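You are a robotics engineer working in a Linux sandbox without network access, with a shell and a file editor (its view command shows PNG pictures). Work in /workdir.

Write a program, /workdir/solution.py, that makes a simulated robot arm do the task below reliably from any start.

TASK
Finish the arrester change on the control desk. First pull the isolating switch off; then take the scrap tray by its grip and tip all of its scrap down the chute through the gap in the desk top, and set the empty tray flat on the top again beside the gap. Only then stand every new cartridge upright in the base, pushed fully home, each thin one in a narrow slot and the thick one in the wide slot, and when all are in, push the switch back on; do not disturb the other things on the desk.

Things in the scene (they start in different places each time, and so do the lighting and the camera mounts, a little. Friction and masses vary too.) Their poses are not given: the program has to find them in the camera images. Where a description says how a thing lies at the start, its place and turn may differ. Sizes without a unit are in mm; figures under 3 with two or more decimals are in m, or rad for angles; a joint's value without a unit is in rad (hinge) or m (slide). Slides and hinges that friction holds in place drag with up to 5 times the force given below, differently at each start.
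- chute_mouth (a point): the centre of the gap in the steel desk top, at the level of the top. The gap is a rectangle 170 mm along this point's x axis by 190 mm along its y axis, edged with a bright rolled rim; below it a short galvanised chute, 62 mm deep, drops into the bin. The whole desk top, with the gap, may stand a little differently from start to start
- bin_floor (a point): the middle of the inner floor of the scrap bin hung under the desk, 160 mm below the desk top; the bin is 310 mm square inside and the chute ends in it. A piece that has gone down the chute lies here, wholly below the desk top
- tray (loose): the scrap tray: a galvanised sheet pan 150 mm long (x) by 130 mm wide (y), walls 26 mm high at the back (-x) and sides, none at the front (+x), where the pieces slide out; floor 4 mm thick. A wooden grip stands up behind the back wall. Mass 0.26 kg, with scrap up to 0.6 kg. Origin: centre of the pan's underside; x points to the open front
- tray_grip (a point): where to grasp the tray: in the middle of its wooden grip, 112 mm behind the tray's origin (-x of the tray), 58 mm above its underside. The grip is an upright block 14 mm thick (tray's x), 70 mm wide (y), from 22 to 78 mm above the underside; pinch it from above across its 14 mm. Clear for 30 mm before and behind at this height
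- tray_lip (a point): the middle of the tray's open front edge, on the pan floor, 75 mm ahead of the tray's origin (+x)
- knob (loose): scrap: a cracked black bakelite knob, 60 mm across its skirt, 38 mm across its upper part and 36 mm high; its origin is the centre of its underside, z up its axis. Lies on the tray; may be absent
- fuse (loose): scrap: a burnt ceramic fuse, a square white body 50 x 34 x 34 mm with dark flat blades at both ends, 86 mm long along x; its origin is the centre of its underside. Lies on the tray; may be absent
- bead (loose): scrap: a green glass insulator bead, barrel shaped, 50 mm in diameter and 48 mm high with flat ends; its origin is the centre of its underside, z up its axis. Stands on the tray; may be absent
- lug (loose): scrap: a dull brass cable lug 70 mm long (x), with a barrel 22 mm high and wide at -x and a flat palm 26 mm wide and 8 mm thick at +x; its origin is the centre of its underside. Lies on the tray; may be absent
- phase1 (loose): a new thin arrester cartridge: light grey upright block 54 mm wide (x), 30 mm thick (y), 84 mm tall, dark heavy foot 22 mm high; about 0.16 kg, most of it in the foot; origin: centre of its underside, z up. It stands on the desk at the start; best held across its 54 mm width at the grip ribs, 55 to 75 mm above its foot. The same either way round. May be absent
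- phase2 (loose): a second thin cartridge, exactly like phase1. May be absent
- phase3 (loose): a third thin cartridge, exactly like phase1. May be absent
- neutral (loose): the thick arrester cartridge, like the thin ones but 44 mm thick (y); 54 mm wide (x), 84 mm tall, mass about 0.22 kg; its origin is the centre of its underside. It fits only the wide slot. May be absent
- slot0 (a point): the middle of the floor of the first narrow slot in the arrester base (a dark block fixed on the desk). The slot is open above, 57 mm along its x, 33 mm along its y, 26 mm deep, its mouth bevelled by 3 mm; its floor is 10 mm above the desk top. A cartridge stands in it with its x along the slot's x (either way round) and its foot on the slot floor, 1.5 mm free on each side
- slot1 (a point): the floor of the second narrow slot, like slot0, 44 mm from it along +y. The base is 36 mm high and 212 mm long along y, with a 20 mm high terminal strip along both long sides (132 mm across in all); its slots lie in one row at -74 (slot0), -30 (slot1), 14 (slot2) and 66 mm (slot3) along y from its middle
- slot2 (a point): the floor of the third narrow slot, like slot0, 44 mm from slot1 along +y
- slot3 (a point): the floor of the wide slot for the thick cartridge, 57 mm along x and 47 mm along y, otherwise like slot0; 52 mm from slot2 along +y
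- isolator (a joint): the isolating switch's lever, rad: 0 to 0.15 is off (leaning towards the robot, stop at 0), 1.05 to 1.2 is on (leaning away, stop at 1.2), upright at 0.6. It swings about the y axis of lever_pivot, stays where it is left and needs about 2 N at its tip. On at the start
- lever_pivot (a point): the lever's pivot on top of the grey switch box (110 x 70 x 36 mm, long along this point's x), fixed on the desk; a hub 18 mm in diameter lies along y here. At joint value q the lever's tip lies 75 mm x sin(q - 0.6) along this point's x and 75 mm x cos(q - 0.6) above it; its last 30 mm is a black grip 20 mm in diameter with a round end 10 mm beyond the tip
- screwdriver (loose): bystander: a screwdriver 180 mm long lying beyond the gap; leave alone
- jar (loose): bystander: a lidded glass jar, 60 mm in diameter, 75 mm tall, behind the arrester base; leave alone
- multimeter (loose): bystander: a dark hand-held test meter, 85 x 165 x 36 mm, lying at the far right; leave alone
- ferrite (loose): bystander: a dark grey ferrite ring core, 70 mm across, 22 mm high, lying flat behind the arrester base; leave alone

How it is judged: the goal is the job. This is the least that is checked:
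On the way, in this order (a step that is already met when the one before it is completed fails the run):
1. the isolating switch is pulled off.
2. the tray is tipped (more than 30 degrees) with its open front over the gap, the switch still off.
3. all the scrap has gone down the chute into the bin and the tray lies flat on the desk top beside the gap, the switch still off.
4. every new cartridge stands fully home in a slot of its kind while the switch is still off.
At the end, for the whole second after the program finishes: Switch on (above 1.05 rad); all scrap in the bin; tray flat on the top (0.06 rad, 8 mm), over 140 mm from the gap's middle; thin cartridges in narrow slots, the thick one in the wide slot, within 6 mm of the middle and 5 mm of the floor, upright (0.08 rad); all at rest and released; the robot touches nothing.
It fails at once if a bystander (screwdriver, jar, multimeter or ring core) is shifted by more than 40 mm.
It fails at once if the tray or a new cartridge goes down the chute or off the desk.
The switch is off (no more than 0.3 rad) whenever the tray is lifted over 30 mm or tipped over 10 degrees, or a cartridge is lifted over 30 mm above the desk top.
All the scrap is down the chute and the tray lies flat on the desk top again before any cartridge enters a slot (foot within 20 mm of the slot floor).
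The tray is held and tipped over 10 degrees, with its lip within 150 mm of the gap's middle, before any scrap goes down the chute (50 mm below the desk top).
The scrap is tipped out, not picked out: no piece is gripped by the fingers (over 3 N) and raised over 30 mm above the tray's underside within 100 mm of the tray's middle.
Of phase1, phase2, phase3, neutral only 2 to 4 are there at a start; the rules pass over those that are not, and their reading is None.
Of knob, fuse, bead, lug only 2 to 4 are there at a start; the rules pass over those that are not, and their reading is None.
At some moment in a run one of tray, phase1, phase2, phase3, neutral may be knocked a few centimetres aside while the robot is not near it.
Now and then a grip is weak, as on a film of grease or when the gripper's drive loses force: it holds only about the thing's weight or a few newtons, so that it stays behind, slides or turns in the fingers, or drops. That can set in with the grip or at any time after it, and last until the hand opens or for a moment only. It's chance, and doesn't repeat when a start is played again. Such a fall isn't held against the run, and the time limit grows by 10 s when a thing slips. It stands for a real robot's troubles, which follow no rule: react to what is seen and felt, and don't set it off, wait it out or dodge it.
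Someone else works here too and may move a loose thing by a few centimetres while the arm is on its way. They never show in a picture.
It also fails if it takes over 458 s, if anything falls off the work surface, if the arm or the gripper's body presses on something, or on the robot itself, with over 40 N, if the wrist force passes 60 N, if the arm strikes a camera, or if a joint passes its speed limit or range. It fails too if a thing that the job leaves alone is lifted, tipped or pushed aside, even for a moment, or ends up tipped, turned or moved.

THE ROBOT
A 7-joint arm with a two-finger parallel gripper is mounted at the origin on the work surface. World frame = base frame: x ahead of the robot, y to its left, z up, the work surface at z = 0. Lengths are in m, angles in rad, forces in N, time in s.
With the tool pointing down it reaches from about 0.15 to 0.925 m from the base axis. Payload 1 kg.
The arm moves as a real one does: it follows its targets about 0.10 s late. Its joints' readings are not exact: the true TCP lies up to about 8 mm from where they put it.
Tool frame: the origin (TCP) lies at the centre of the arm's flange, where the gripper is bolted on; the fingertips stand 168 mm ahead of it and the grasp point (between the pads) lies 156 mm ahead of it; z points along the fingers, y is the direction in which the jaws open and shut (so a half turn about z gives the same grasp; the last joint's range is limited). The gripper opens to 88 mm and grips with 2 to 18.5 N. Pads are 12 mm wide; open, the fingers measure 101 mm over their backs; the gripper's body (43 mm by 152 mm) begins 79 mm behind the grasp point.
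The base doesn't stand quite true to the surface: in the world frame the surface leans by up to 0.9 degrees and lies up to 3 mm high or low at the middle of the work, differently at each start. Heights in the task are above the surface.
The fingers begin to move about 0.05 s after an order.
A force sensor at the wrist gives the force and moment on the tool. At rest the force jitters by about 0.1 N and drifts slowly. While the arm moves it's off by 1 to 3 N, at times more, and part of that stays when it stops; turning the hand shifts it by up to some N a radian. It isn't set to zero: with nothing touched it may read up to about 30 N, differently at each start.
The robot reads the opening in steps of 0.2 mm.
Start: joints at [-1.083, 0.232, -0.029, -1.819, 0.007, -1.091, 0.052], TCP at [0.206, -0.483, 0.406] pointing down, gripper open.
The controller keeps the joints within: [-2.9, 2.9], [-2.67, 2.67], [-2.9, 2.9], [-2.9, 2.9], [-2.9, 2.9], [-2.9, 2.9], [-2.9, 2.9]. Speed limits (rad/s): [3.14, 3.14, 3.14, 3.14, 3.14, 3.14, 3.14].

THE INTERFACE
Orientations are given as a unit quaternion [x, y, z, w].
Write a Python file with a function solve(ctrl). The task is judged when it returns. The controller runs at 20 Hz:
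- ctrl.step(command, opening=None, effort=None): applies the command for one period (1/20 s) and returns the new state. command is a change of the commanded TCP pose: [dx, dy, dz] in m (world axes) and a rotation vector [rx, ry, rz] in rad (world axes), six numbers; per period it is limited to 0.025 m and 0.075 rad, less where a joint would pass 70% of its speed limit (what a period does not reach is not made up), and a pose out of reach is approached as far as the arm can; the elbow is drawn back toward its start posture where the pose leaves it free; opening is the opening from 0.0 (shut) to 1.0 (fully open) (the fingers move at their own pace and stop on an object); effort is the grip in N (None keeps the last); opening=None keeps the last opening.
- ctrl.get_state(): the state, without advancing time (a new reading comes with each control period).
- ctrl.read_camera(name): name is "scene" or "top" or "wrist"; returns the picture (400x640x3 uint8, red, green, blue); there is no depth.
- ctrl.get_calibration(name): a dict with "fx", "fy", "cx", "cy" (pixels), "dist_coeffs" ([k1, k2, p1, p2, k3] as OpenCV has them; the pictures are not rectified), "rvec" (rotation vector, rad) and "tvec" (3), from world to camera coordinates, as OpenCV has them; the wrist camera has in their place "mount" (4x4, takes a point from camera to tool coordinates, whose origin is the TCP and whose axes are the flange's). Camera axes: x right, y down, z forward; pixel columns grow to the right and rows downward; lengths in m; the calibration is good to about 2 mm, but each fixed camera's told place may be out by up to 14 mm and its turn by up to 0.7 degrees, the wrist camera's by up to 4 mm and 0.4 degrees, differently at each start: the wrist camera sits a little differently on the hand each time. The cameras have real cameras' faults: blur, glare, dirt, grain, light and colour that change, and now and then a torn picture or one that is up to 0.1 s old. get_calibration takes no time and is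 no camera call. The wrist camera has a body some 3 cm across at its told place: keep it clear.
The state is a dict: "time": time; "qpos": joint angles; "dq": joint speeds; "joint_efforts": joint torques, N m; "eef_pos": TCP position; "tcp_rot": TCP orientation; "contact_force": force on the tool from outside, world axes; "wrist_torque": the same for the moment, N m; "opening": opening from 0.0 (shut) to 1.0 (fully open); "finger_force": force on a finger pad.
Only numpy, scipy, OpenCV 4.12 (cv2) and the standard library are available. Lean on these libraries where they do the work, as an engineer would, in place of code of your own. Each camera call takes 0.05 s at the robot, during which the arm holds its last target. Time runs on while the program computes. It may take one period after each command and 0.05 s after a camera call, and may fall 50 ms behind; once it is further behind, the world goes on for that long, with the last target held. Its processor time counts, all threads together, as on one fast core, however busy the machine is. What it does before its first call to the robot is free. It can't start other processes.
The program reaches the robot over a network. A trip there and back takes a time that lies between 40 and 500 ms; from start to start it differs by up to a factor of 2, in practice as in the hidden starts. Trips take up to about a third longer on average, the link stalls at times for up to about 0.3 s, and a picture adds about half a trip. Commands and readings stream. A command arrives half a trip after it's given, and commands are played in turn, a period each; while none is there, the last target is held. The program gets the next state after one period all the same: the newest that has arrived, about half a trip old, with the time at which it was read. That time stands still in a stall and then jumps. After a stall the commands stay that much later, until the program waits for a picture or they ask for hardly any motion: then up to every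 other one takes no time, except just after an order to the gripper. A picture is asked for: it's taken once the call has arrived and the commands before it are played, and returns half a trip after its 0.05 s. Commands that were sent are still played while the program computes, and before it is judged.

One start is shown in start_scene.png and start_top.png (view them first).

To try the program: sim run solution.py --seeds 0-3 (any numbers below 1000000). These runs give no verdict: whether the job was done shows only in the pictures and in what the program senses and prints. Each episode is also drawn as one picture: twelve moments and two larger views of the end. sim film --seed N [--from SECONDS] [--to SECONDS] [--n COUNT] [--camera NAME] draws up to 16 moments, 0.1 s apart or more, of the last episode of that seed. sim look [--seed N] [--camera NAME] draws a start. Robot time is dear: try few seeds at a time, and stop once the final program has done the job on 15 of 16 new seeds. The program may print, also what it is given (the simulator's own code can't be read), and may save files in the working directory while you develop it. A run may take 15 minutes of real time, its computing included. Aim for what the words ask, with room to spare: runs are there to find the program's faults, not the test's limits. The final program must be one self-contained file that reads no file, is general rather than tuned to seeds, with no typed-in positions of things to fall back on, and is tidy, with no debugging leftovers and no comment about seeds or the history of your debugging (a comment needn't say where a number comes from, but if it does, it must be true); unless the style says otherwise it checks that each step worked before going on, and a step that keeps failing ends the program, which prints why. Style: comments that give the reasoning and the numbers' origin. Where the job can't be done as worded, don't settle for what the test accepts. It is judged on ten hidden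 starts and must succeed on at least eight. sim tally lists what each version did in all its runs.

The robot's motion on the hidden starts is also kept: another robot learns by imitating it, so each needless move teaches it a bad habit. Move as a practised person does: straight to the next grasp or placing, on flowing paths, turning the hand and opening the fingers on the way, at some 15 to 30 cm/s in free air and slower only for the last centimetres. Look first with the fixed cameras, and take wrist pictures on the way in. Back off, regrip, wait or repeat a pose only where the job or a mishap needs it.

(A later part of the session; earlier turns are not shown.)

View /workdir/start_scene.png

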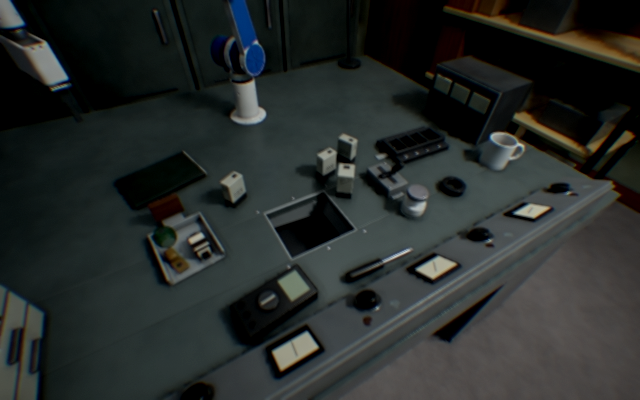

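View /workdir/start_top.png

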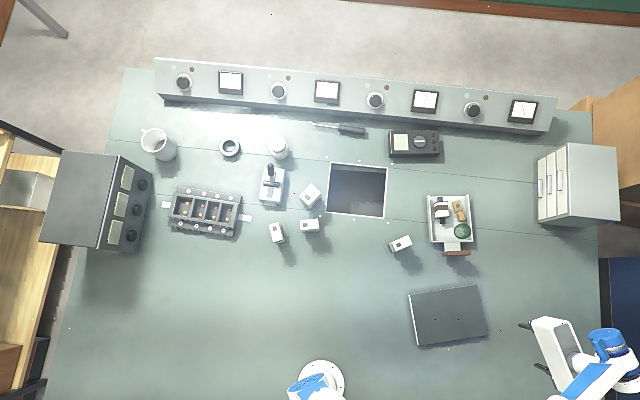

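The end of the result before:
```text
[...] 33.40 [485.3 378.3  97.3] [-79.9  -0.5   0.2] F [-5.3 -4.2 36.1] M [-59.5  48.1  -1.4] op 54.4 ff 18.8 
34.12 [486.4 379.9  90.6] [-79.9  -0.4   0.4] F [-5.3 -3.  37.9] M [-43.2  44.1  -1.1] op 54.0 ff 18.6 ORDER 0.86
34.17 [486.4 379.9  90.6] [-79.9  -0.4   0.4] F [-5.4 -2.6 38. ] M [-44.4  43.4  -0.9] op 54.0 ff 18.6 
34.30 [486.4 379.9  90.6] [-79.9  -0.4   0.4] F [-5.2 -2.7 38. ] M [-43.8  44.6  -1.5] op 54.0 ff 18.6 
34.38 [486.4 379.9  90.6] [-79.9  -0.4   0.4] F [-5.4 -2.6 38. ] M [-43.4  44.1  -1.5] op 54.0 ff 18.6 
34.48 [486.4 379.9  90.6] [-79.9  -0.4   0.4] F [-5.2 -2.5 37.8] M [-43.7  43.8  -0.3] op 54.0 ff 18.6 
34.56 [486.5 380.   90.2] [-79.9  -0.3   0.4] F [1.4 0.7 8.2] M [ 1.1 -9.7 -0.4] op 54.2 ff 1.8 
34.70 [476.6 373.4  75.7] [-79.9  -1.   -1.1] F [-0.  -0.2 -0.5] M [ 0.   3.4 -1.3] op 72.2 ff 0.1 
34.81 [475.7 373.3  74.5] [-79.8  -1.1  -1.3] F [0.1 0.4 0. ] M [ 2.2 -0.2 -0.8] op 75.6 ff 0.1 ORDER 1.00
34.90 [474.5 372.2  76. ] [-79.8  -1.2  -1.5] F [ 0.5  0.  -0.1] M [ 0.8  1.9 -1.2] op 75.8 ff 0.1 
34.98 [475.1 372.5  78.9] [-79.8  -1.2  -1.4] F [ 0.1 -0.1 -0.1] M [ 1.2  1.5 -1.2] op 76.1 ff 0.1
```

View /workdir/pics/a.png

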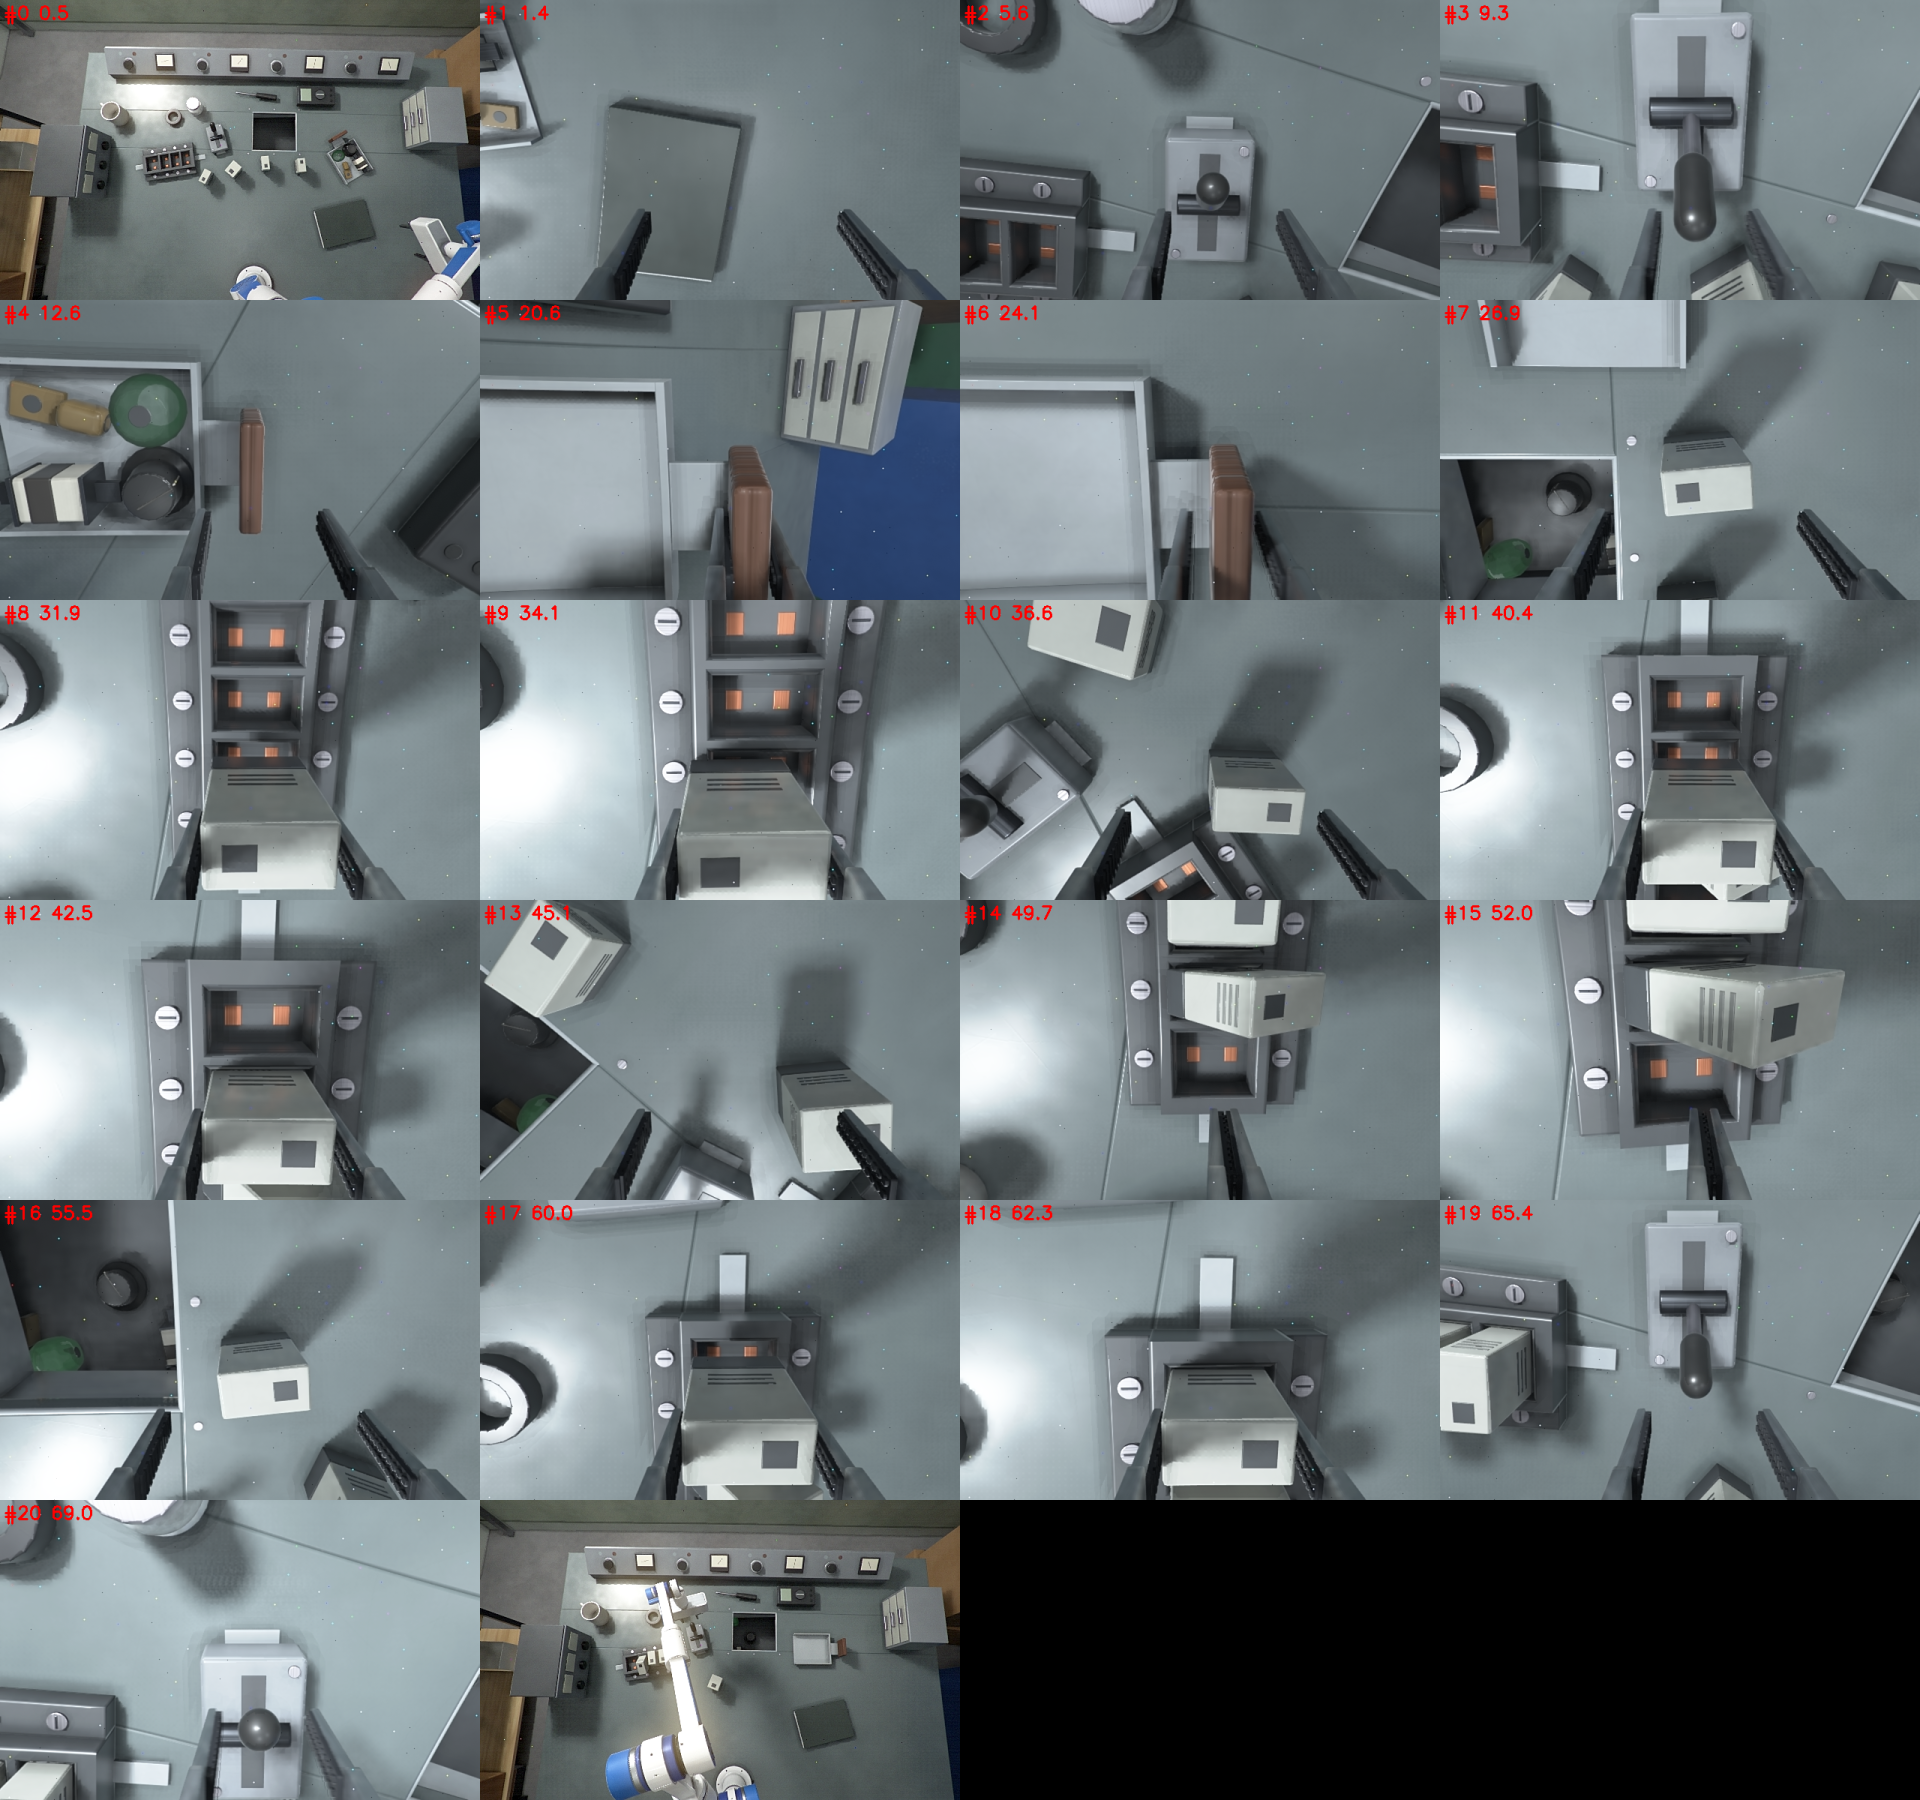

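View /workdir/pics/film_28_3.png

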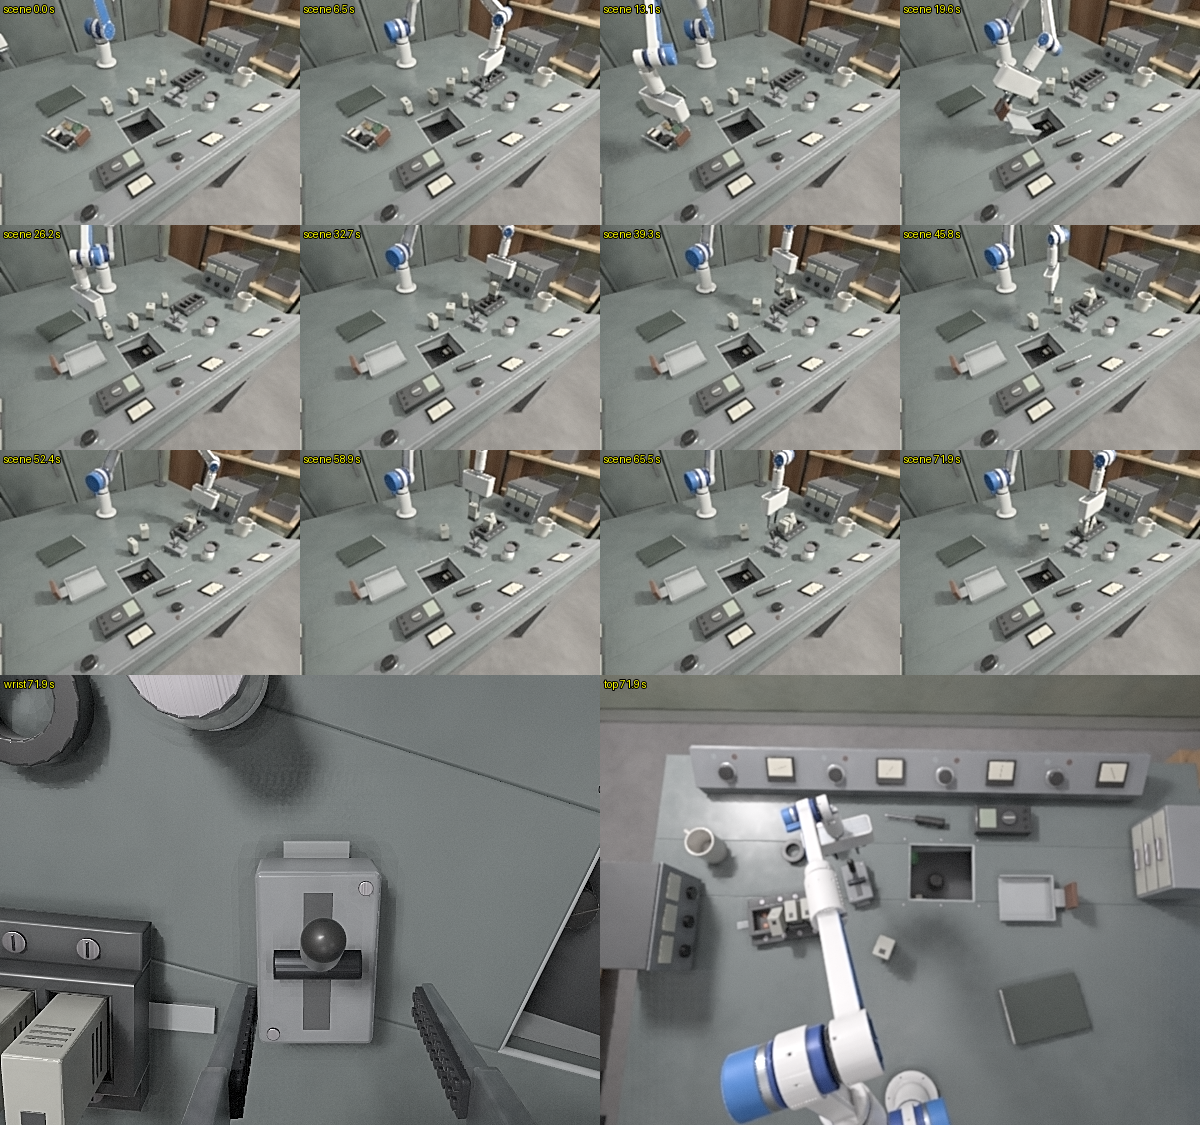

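```bash
cd /workdir; cat > dev/off.py <<'E'
import sys,time; sys.path[:0]=['/workdir/dev','/workdir']
from util import *
import solution
from solution import *
np.set_printoptions(suppress=True,linewidth=200,legacy='1.25')
def show(T): return f'{np.round(T[:3,3]*1e3,1)} {np.round(Rotation.from_matrix(T[:3,:3]).as_euler("ZYX",degrees=True),1)}'
solution.show=show; solution.log=print
def run(s): return pickle.load(open(f'/workdir/data/r{s}.pkl','rb'))
class Fake:
    def __init__(s,r,i): s.r,s.i=r,i
    def get_calibration(s,n): return s.r['cal'][n]
    def get_state(s): return s.r['pics'][s.i][2]
    def read_camera(s,n): return s.r['pics'][s.i][1]
    def step(s,*a,**k): return s.get_state()
def wview(r,i):
    a=Arm(Fake(r,i)); return a.look(0),a
def draw(im,v,m,T,k,col=(255,0,0)):
    i,p,n=v.edges(m,T)
    for q in p: cv2.circle(im,tuple(np.round(((q+.5)*k-.5)*16).astype(int)),20,col,-1,cv2.LINE_AA,4)
def big(v,k): return cv2.resize(v.picture,None,fx=k,fy=k,interpolation=cv2.INTER_CUBIC)
def P(x,y,z,yaw,p=0,r=0): return stance_pose(np.r_[np.array([x,y,z])*1e-3,np.radians([yaw,p,r])])
E
cat > dev/t3.py <<'E'
from off import *
r=run(3); ims=[]
for i,h,b in ((8,(0.5,.9,-59.7,90.1,-1.3,1.7),(478.1,358.3,5,10.2,0,.7)),(11,(-2.6,.6,-65.3,-90.3,.8,-2.4),(477.4,358.3,5.6,10.3,0,.1))):
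    v,a=wview(r,i); im=big(v,3); draw(im,v,CARTRIDGE[30],a.hand@P(*h),3); draw(im,v,BASE,P(*b),3,(0,0,255)); ims.append(im[:,560:1500])
save('a',np.hstack(ims)); ims=[]
for i,h in ((7,(462.1,-179.6,-2.5,5.6,-.1,0)),(10,(402.9,218.5,2.9,155.5,1.7,-1.9))):
    v,a=wview(r,i); im=big(v,5); draw(im,v,CARTRIDGE[30],P(*h),5); ims.append(im[800:1650,1300:2200])
save('b',np.hstack(ims))
E
python3 dev/t3.py
```

View /workdir/pics/a.png

View /workdir/pics/b.png

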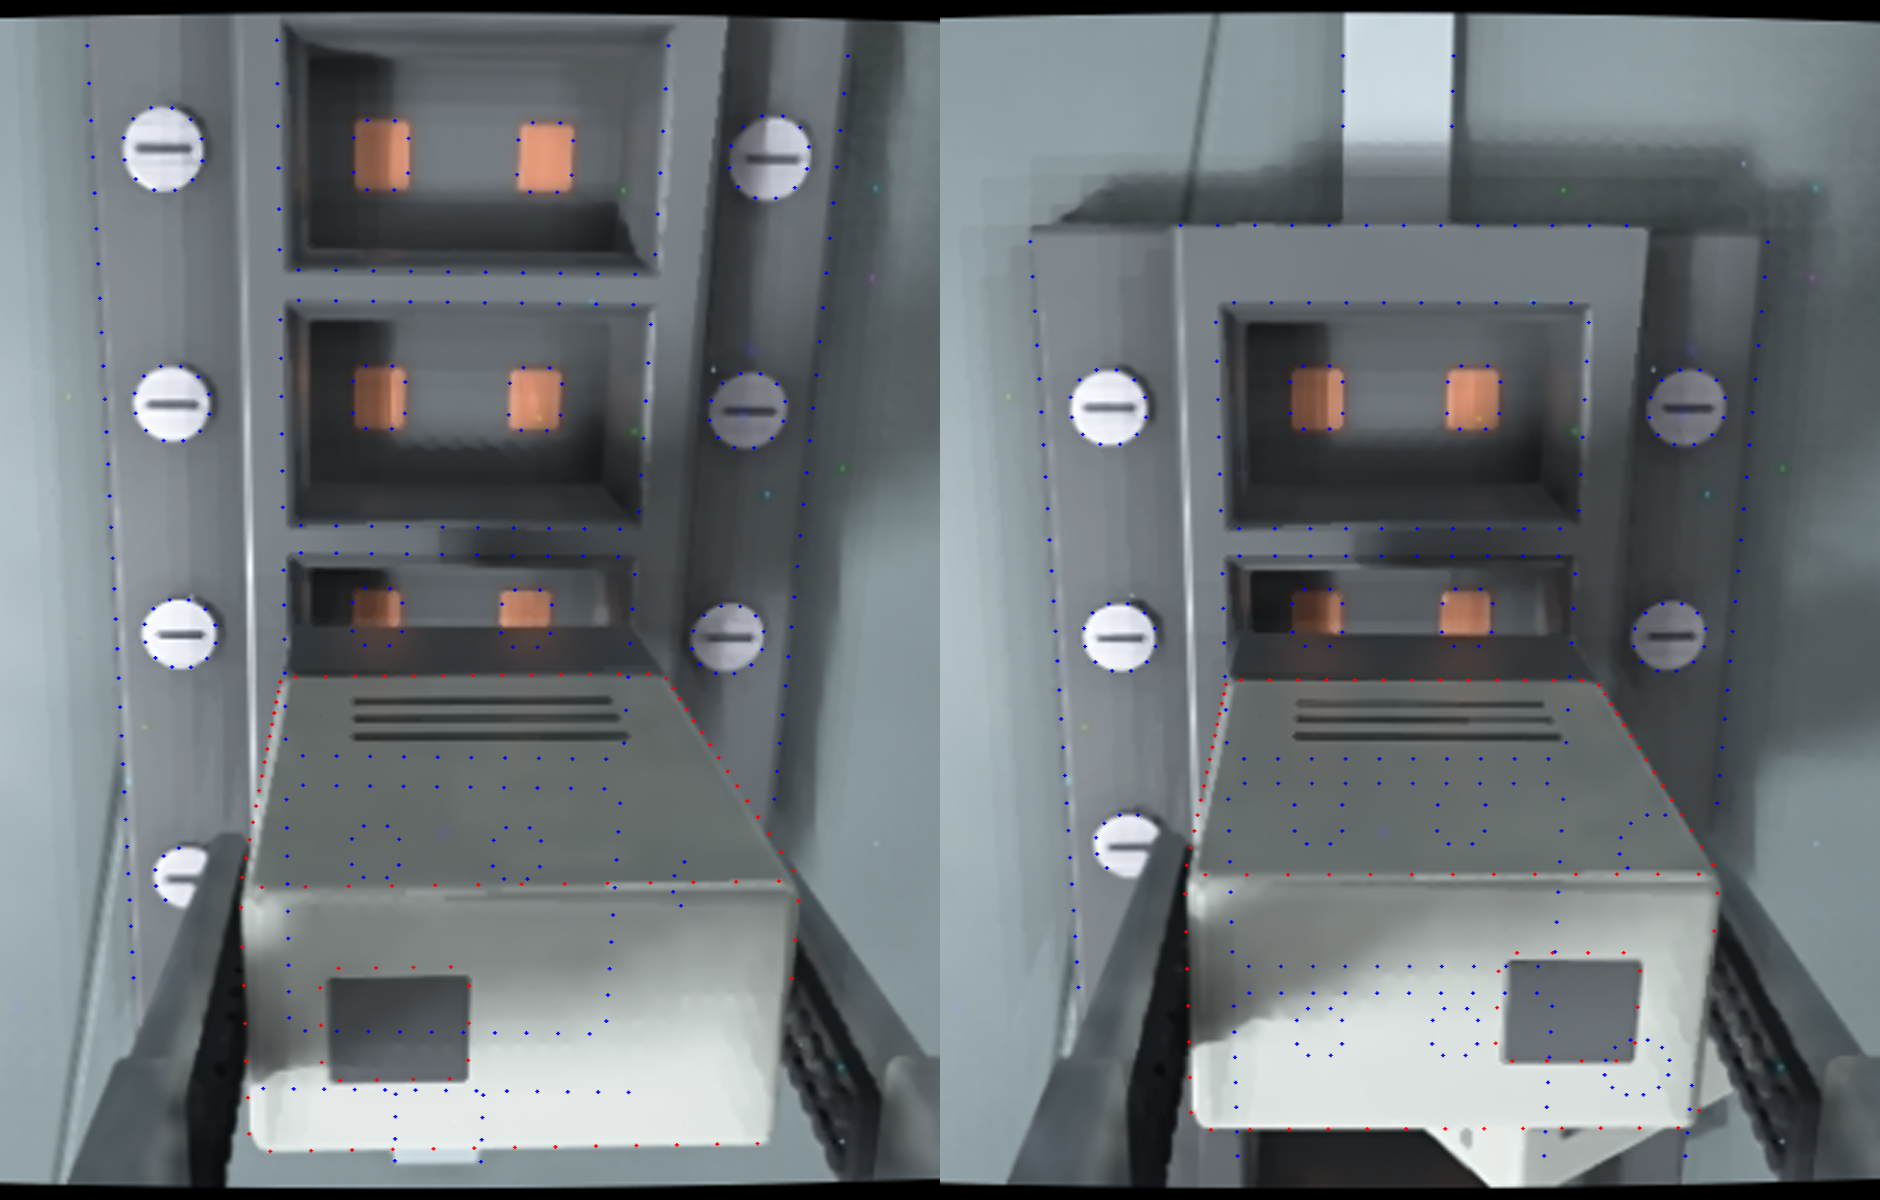

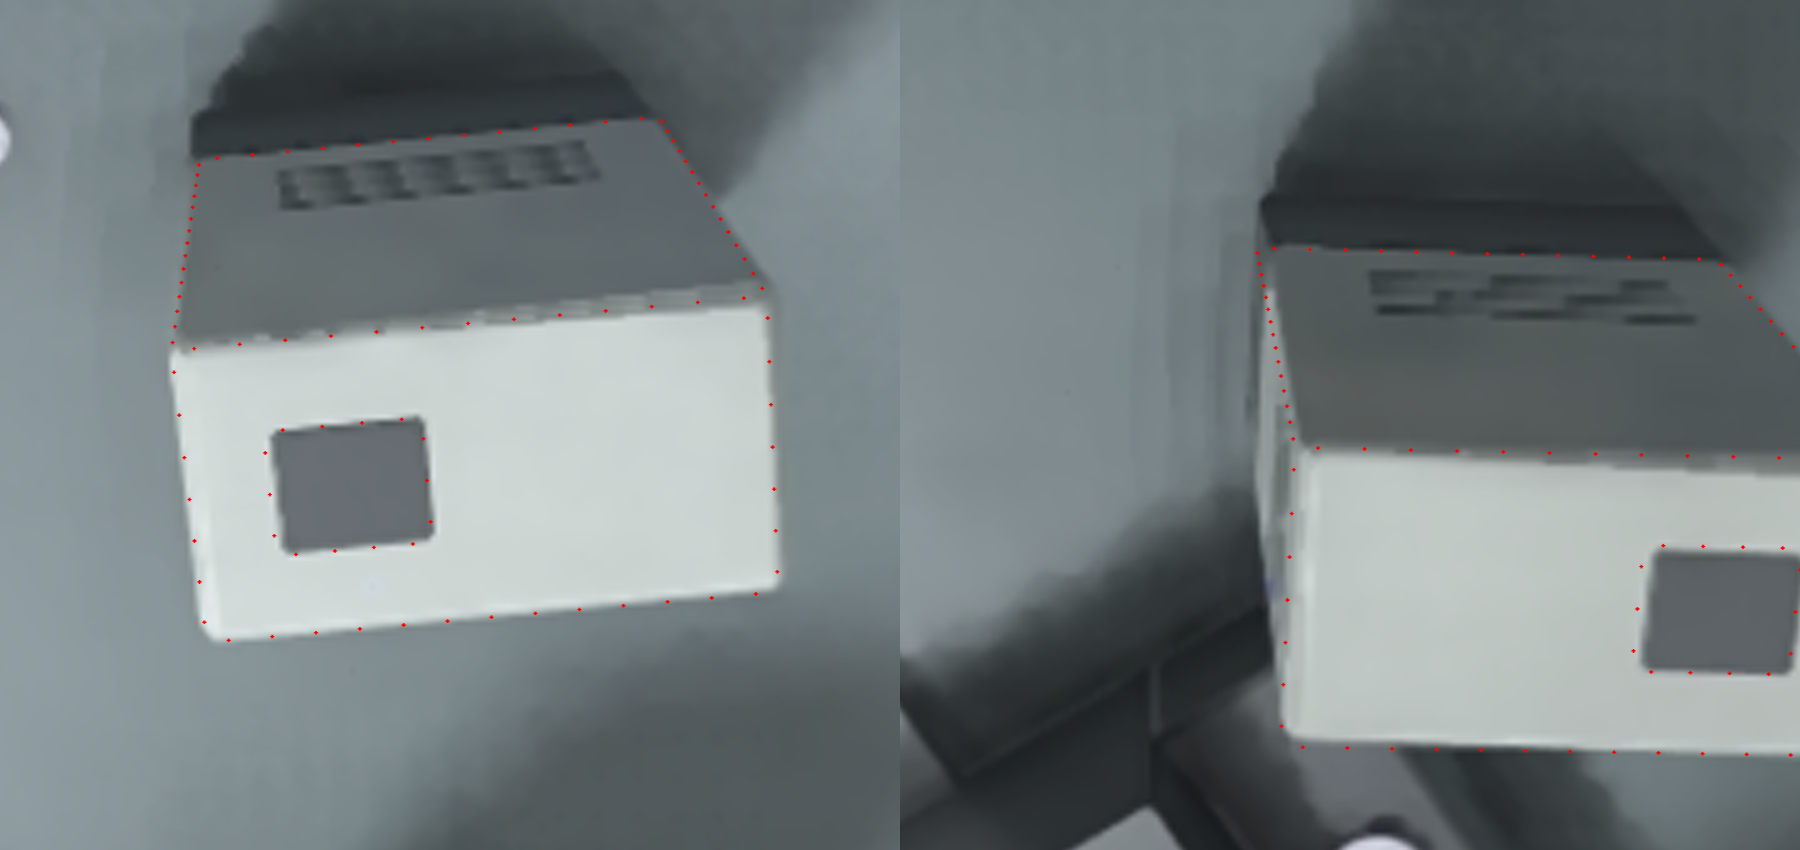

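```bash
cd /workdir; sim film --seed 3 --from 32.6 --to 33.4 --n 9 --camera wrist; python3 dev/plot.py 3 40.9 42.6 2; python3 dev/plot.py 3 60.5 62.4 2
```

```text
picture: /workdir/pics/part_0_3.png
40.95 [483.5 328.3 134.7] [-79.7  -0.2  -0. ] F [ 0.5 -0.1 -1.9] M [ 1.5 -1.6  0.2] op 54.0 ff 18.4 
41.05 [483.8 328.4 131.8] [-79.7  -0.6  -0.1] F [-0.4 -0.2 -1.9] M [-0.1 -1.8 -0.1] op 54.0 ff 18.4 
41.18 [483.3 328.4 126.2] [-79.5  -1.3  -0.4] F [ 0.6  0.  -1.7] M [ 3.4 -1.8  0.1] op 54.0 ff 18.4 
41.27 [483.3 328.5 120.7] [-79.5  -1.8  -0.6] F [ 0.7 -0.6 -1.6] M [ 2.7 -2.   0.3] op 54.0 ff 18.4 
41.37 [483.6 329.1 113.4] [-79.4  -2.2  -0.8] F [ 0.4 -0.8 -2.3] M [ 3.8 -1.3 -0.1] op 54.0 ff 18.4 
41.47 [483.9 329.4 107.2] [-79.3  -2.3  -0.8] F [ 0.1 -0.5 -1.7] M [ 5.  -1.6 -0.7] op 54.0 ff 18.4 
41.55 [483.7 329.  102.1] [-79.4  -2.3  -0.8] F [ 0.   0.5 -2.1] M [ 4.1 -2.   0.1] op 54.0 ff 18.4 
41.65 [483.5 328.7  96.1] [-79.4  -2.3  -0.8] F [-0.   0.1 -2.4] M [ 7.1 -0.2 -1.1] op 54.0 ff 18.4 
41.79 [483.3 328.6  88.3] [-79.3  -2.4  -0.8] F [ 0.2 -0.2 -2.3] M [ 9.6 -1.1  0.2] op 54.0 ff 18.4 
42.50 [483.7 328.3  81.9] [-79.4  -2.3  -0.7] F [-1.1 -0.7  5.4] M [-2.8 12.2  0.9] op 54.0 ff 18.4 ORDER 0.86
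42.50 [483.7 328.3  81.9] [-79.4  -2.3  -0.7] F [-1.1 -0.7  5.4] M [-2.8 12.2  0.9] op 54.0 ff 18.4 
42.60 [483.6 328.3  81.8] [-79.4  -2.3  -0.7] F [-1.  -0.8  5.2] M [-3.5 11.3 -1.3] op 54.0 ff 18.4 
60.55 [490.5 285.  136.6] [-80.   -0.1  -0. ] F [-0.1  0.  -1.6] M [ 0.5 -1.1 -0.5] op 54.0 ff 18.4 
60.65 [490.5 285.  136.5] [-80.   -0.1  -0. ] F [ 0.2 -0.2 -1.7] M [ 0.5 -1.3 -0.6] op 54.0 ff 18.4 
60.77 [490.9 285.3 135.1] [-79.9  -0.2  -0.2] F [ 0.4  0.1 -1.3] M [ 0.6 -1.2 -0.6] op 54.0 ff 18.4 
60.87 [491.1 285.6 131. ] [-79.8  -0.5  -0.7] F [ 0.2 -0.1 -1.7] M [ 1.3 -2.1 -0.6] op 54.0 ff 18.4 
60.99 [491.7 286.5 120.7] [-79.4  -1.2  -1.9] F [ 0.1  0.7 -1.6] M [ 2.6 -3.5  0.2] op 54.0 ff 18.4 
61.08 [491.7 286.8 113.2] [-79.2  -1.6  -2.5] F [ 0.8  0.5 -1.3] M [ 4.8 -4.7  0.2] op 54.0 ff 18.4 
61.14 [491.7 286.9 108.3] [-79.2  -1.7  -2.8] F [-0.3 -0.5 -1.2] M [ 2.5 -2.8  0.4] op 54.0 ff 18.4 
61.30 [492.8 287.4  99.9] [-79.1  -1.8  -2.7] F [ 0.   0.1 -0.8] M [ 3.9 -4.8 -0.2] op 54.0 ff 18.4 
61.35 [492.7 287.2  97.1] [-79.1  -1.8  -2.7] F [-0.4 -0.1 -1. ] M [ 6.1 -3.6 -0.8] op 54.0 ff 18.4 
61.35 [492.7 287.2  97.1] [-79.1  -1.8  -2.7] F [-0.4 -0.1 -1. ] M [ 6.1 -3.6 -0.8] op 54.0 ff 18.4 
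62.32 [492.9 286.5  80.3] [-79.2  -1.8  -2.6] F [-3.1 -1.2 12.5] M [-22.1  53.3  -4.3] op 54.0 ff 18.5 ORDER 0.86
```

View /workdir/pics/part_0_3.png

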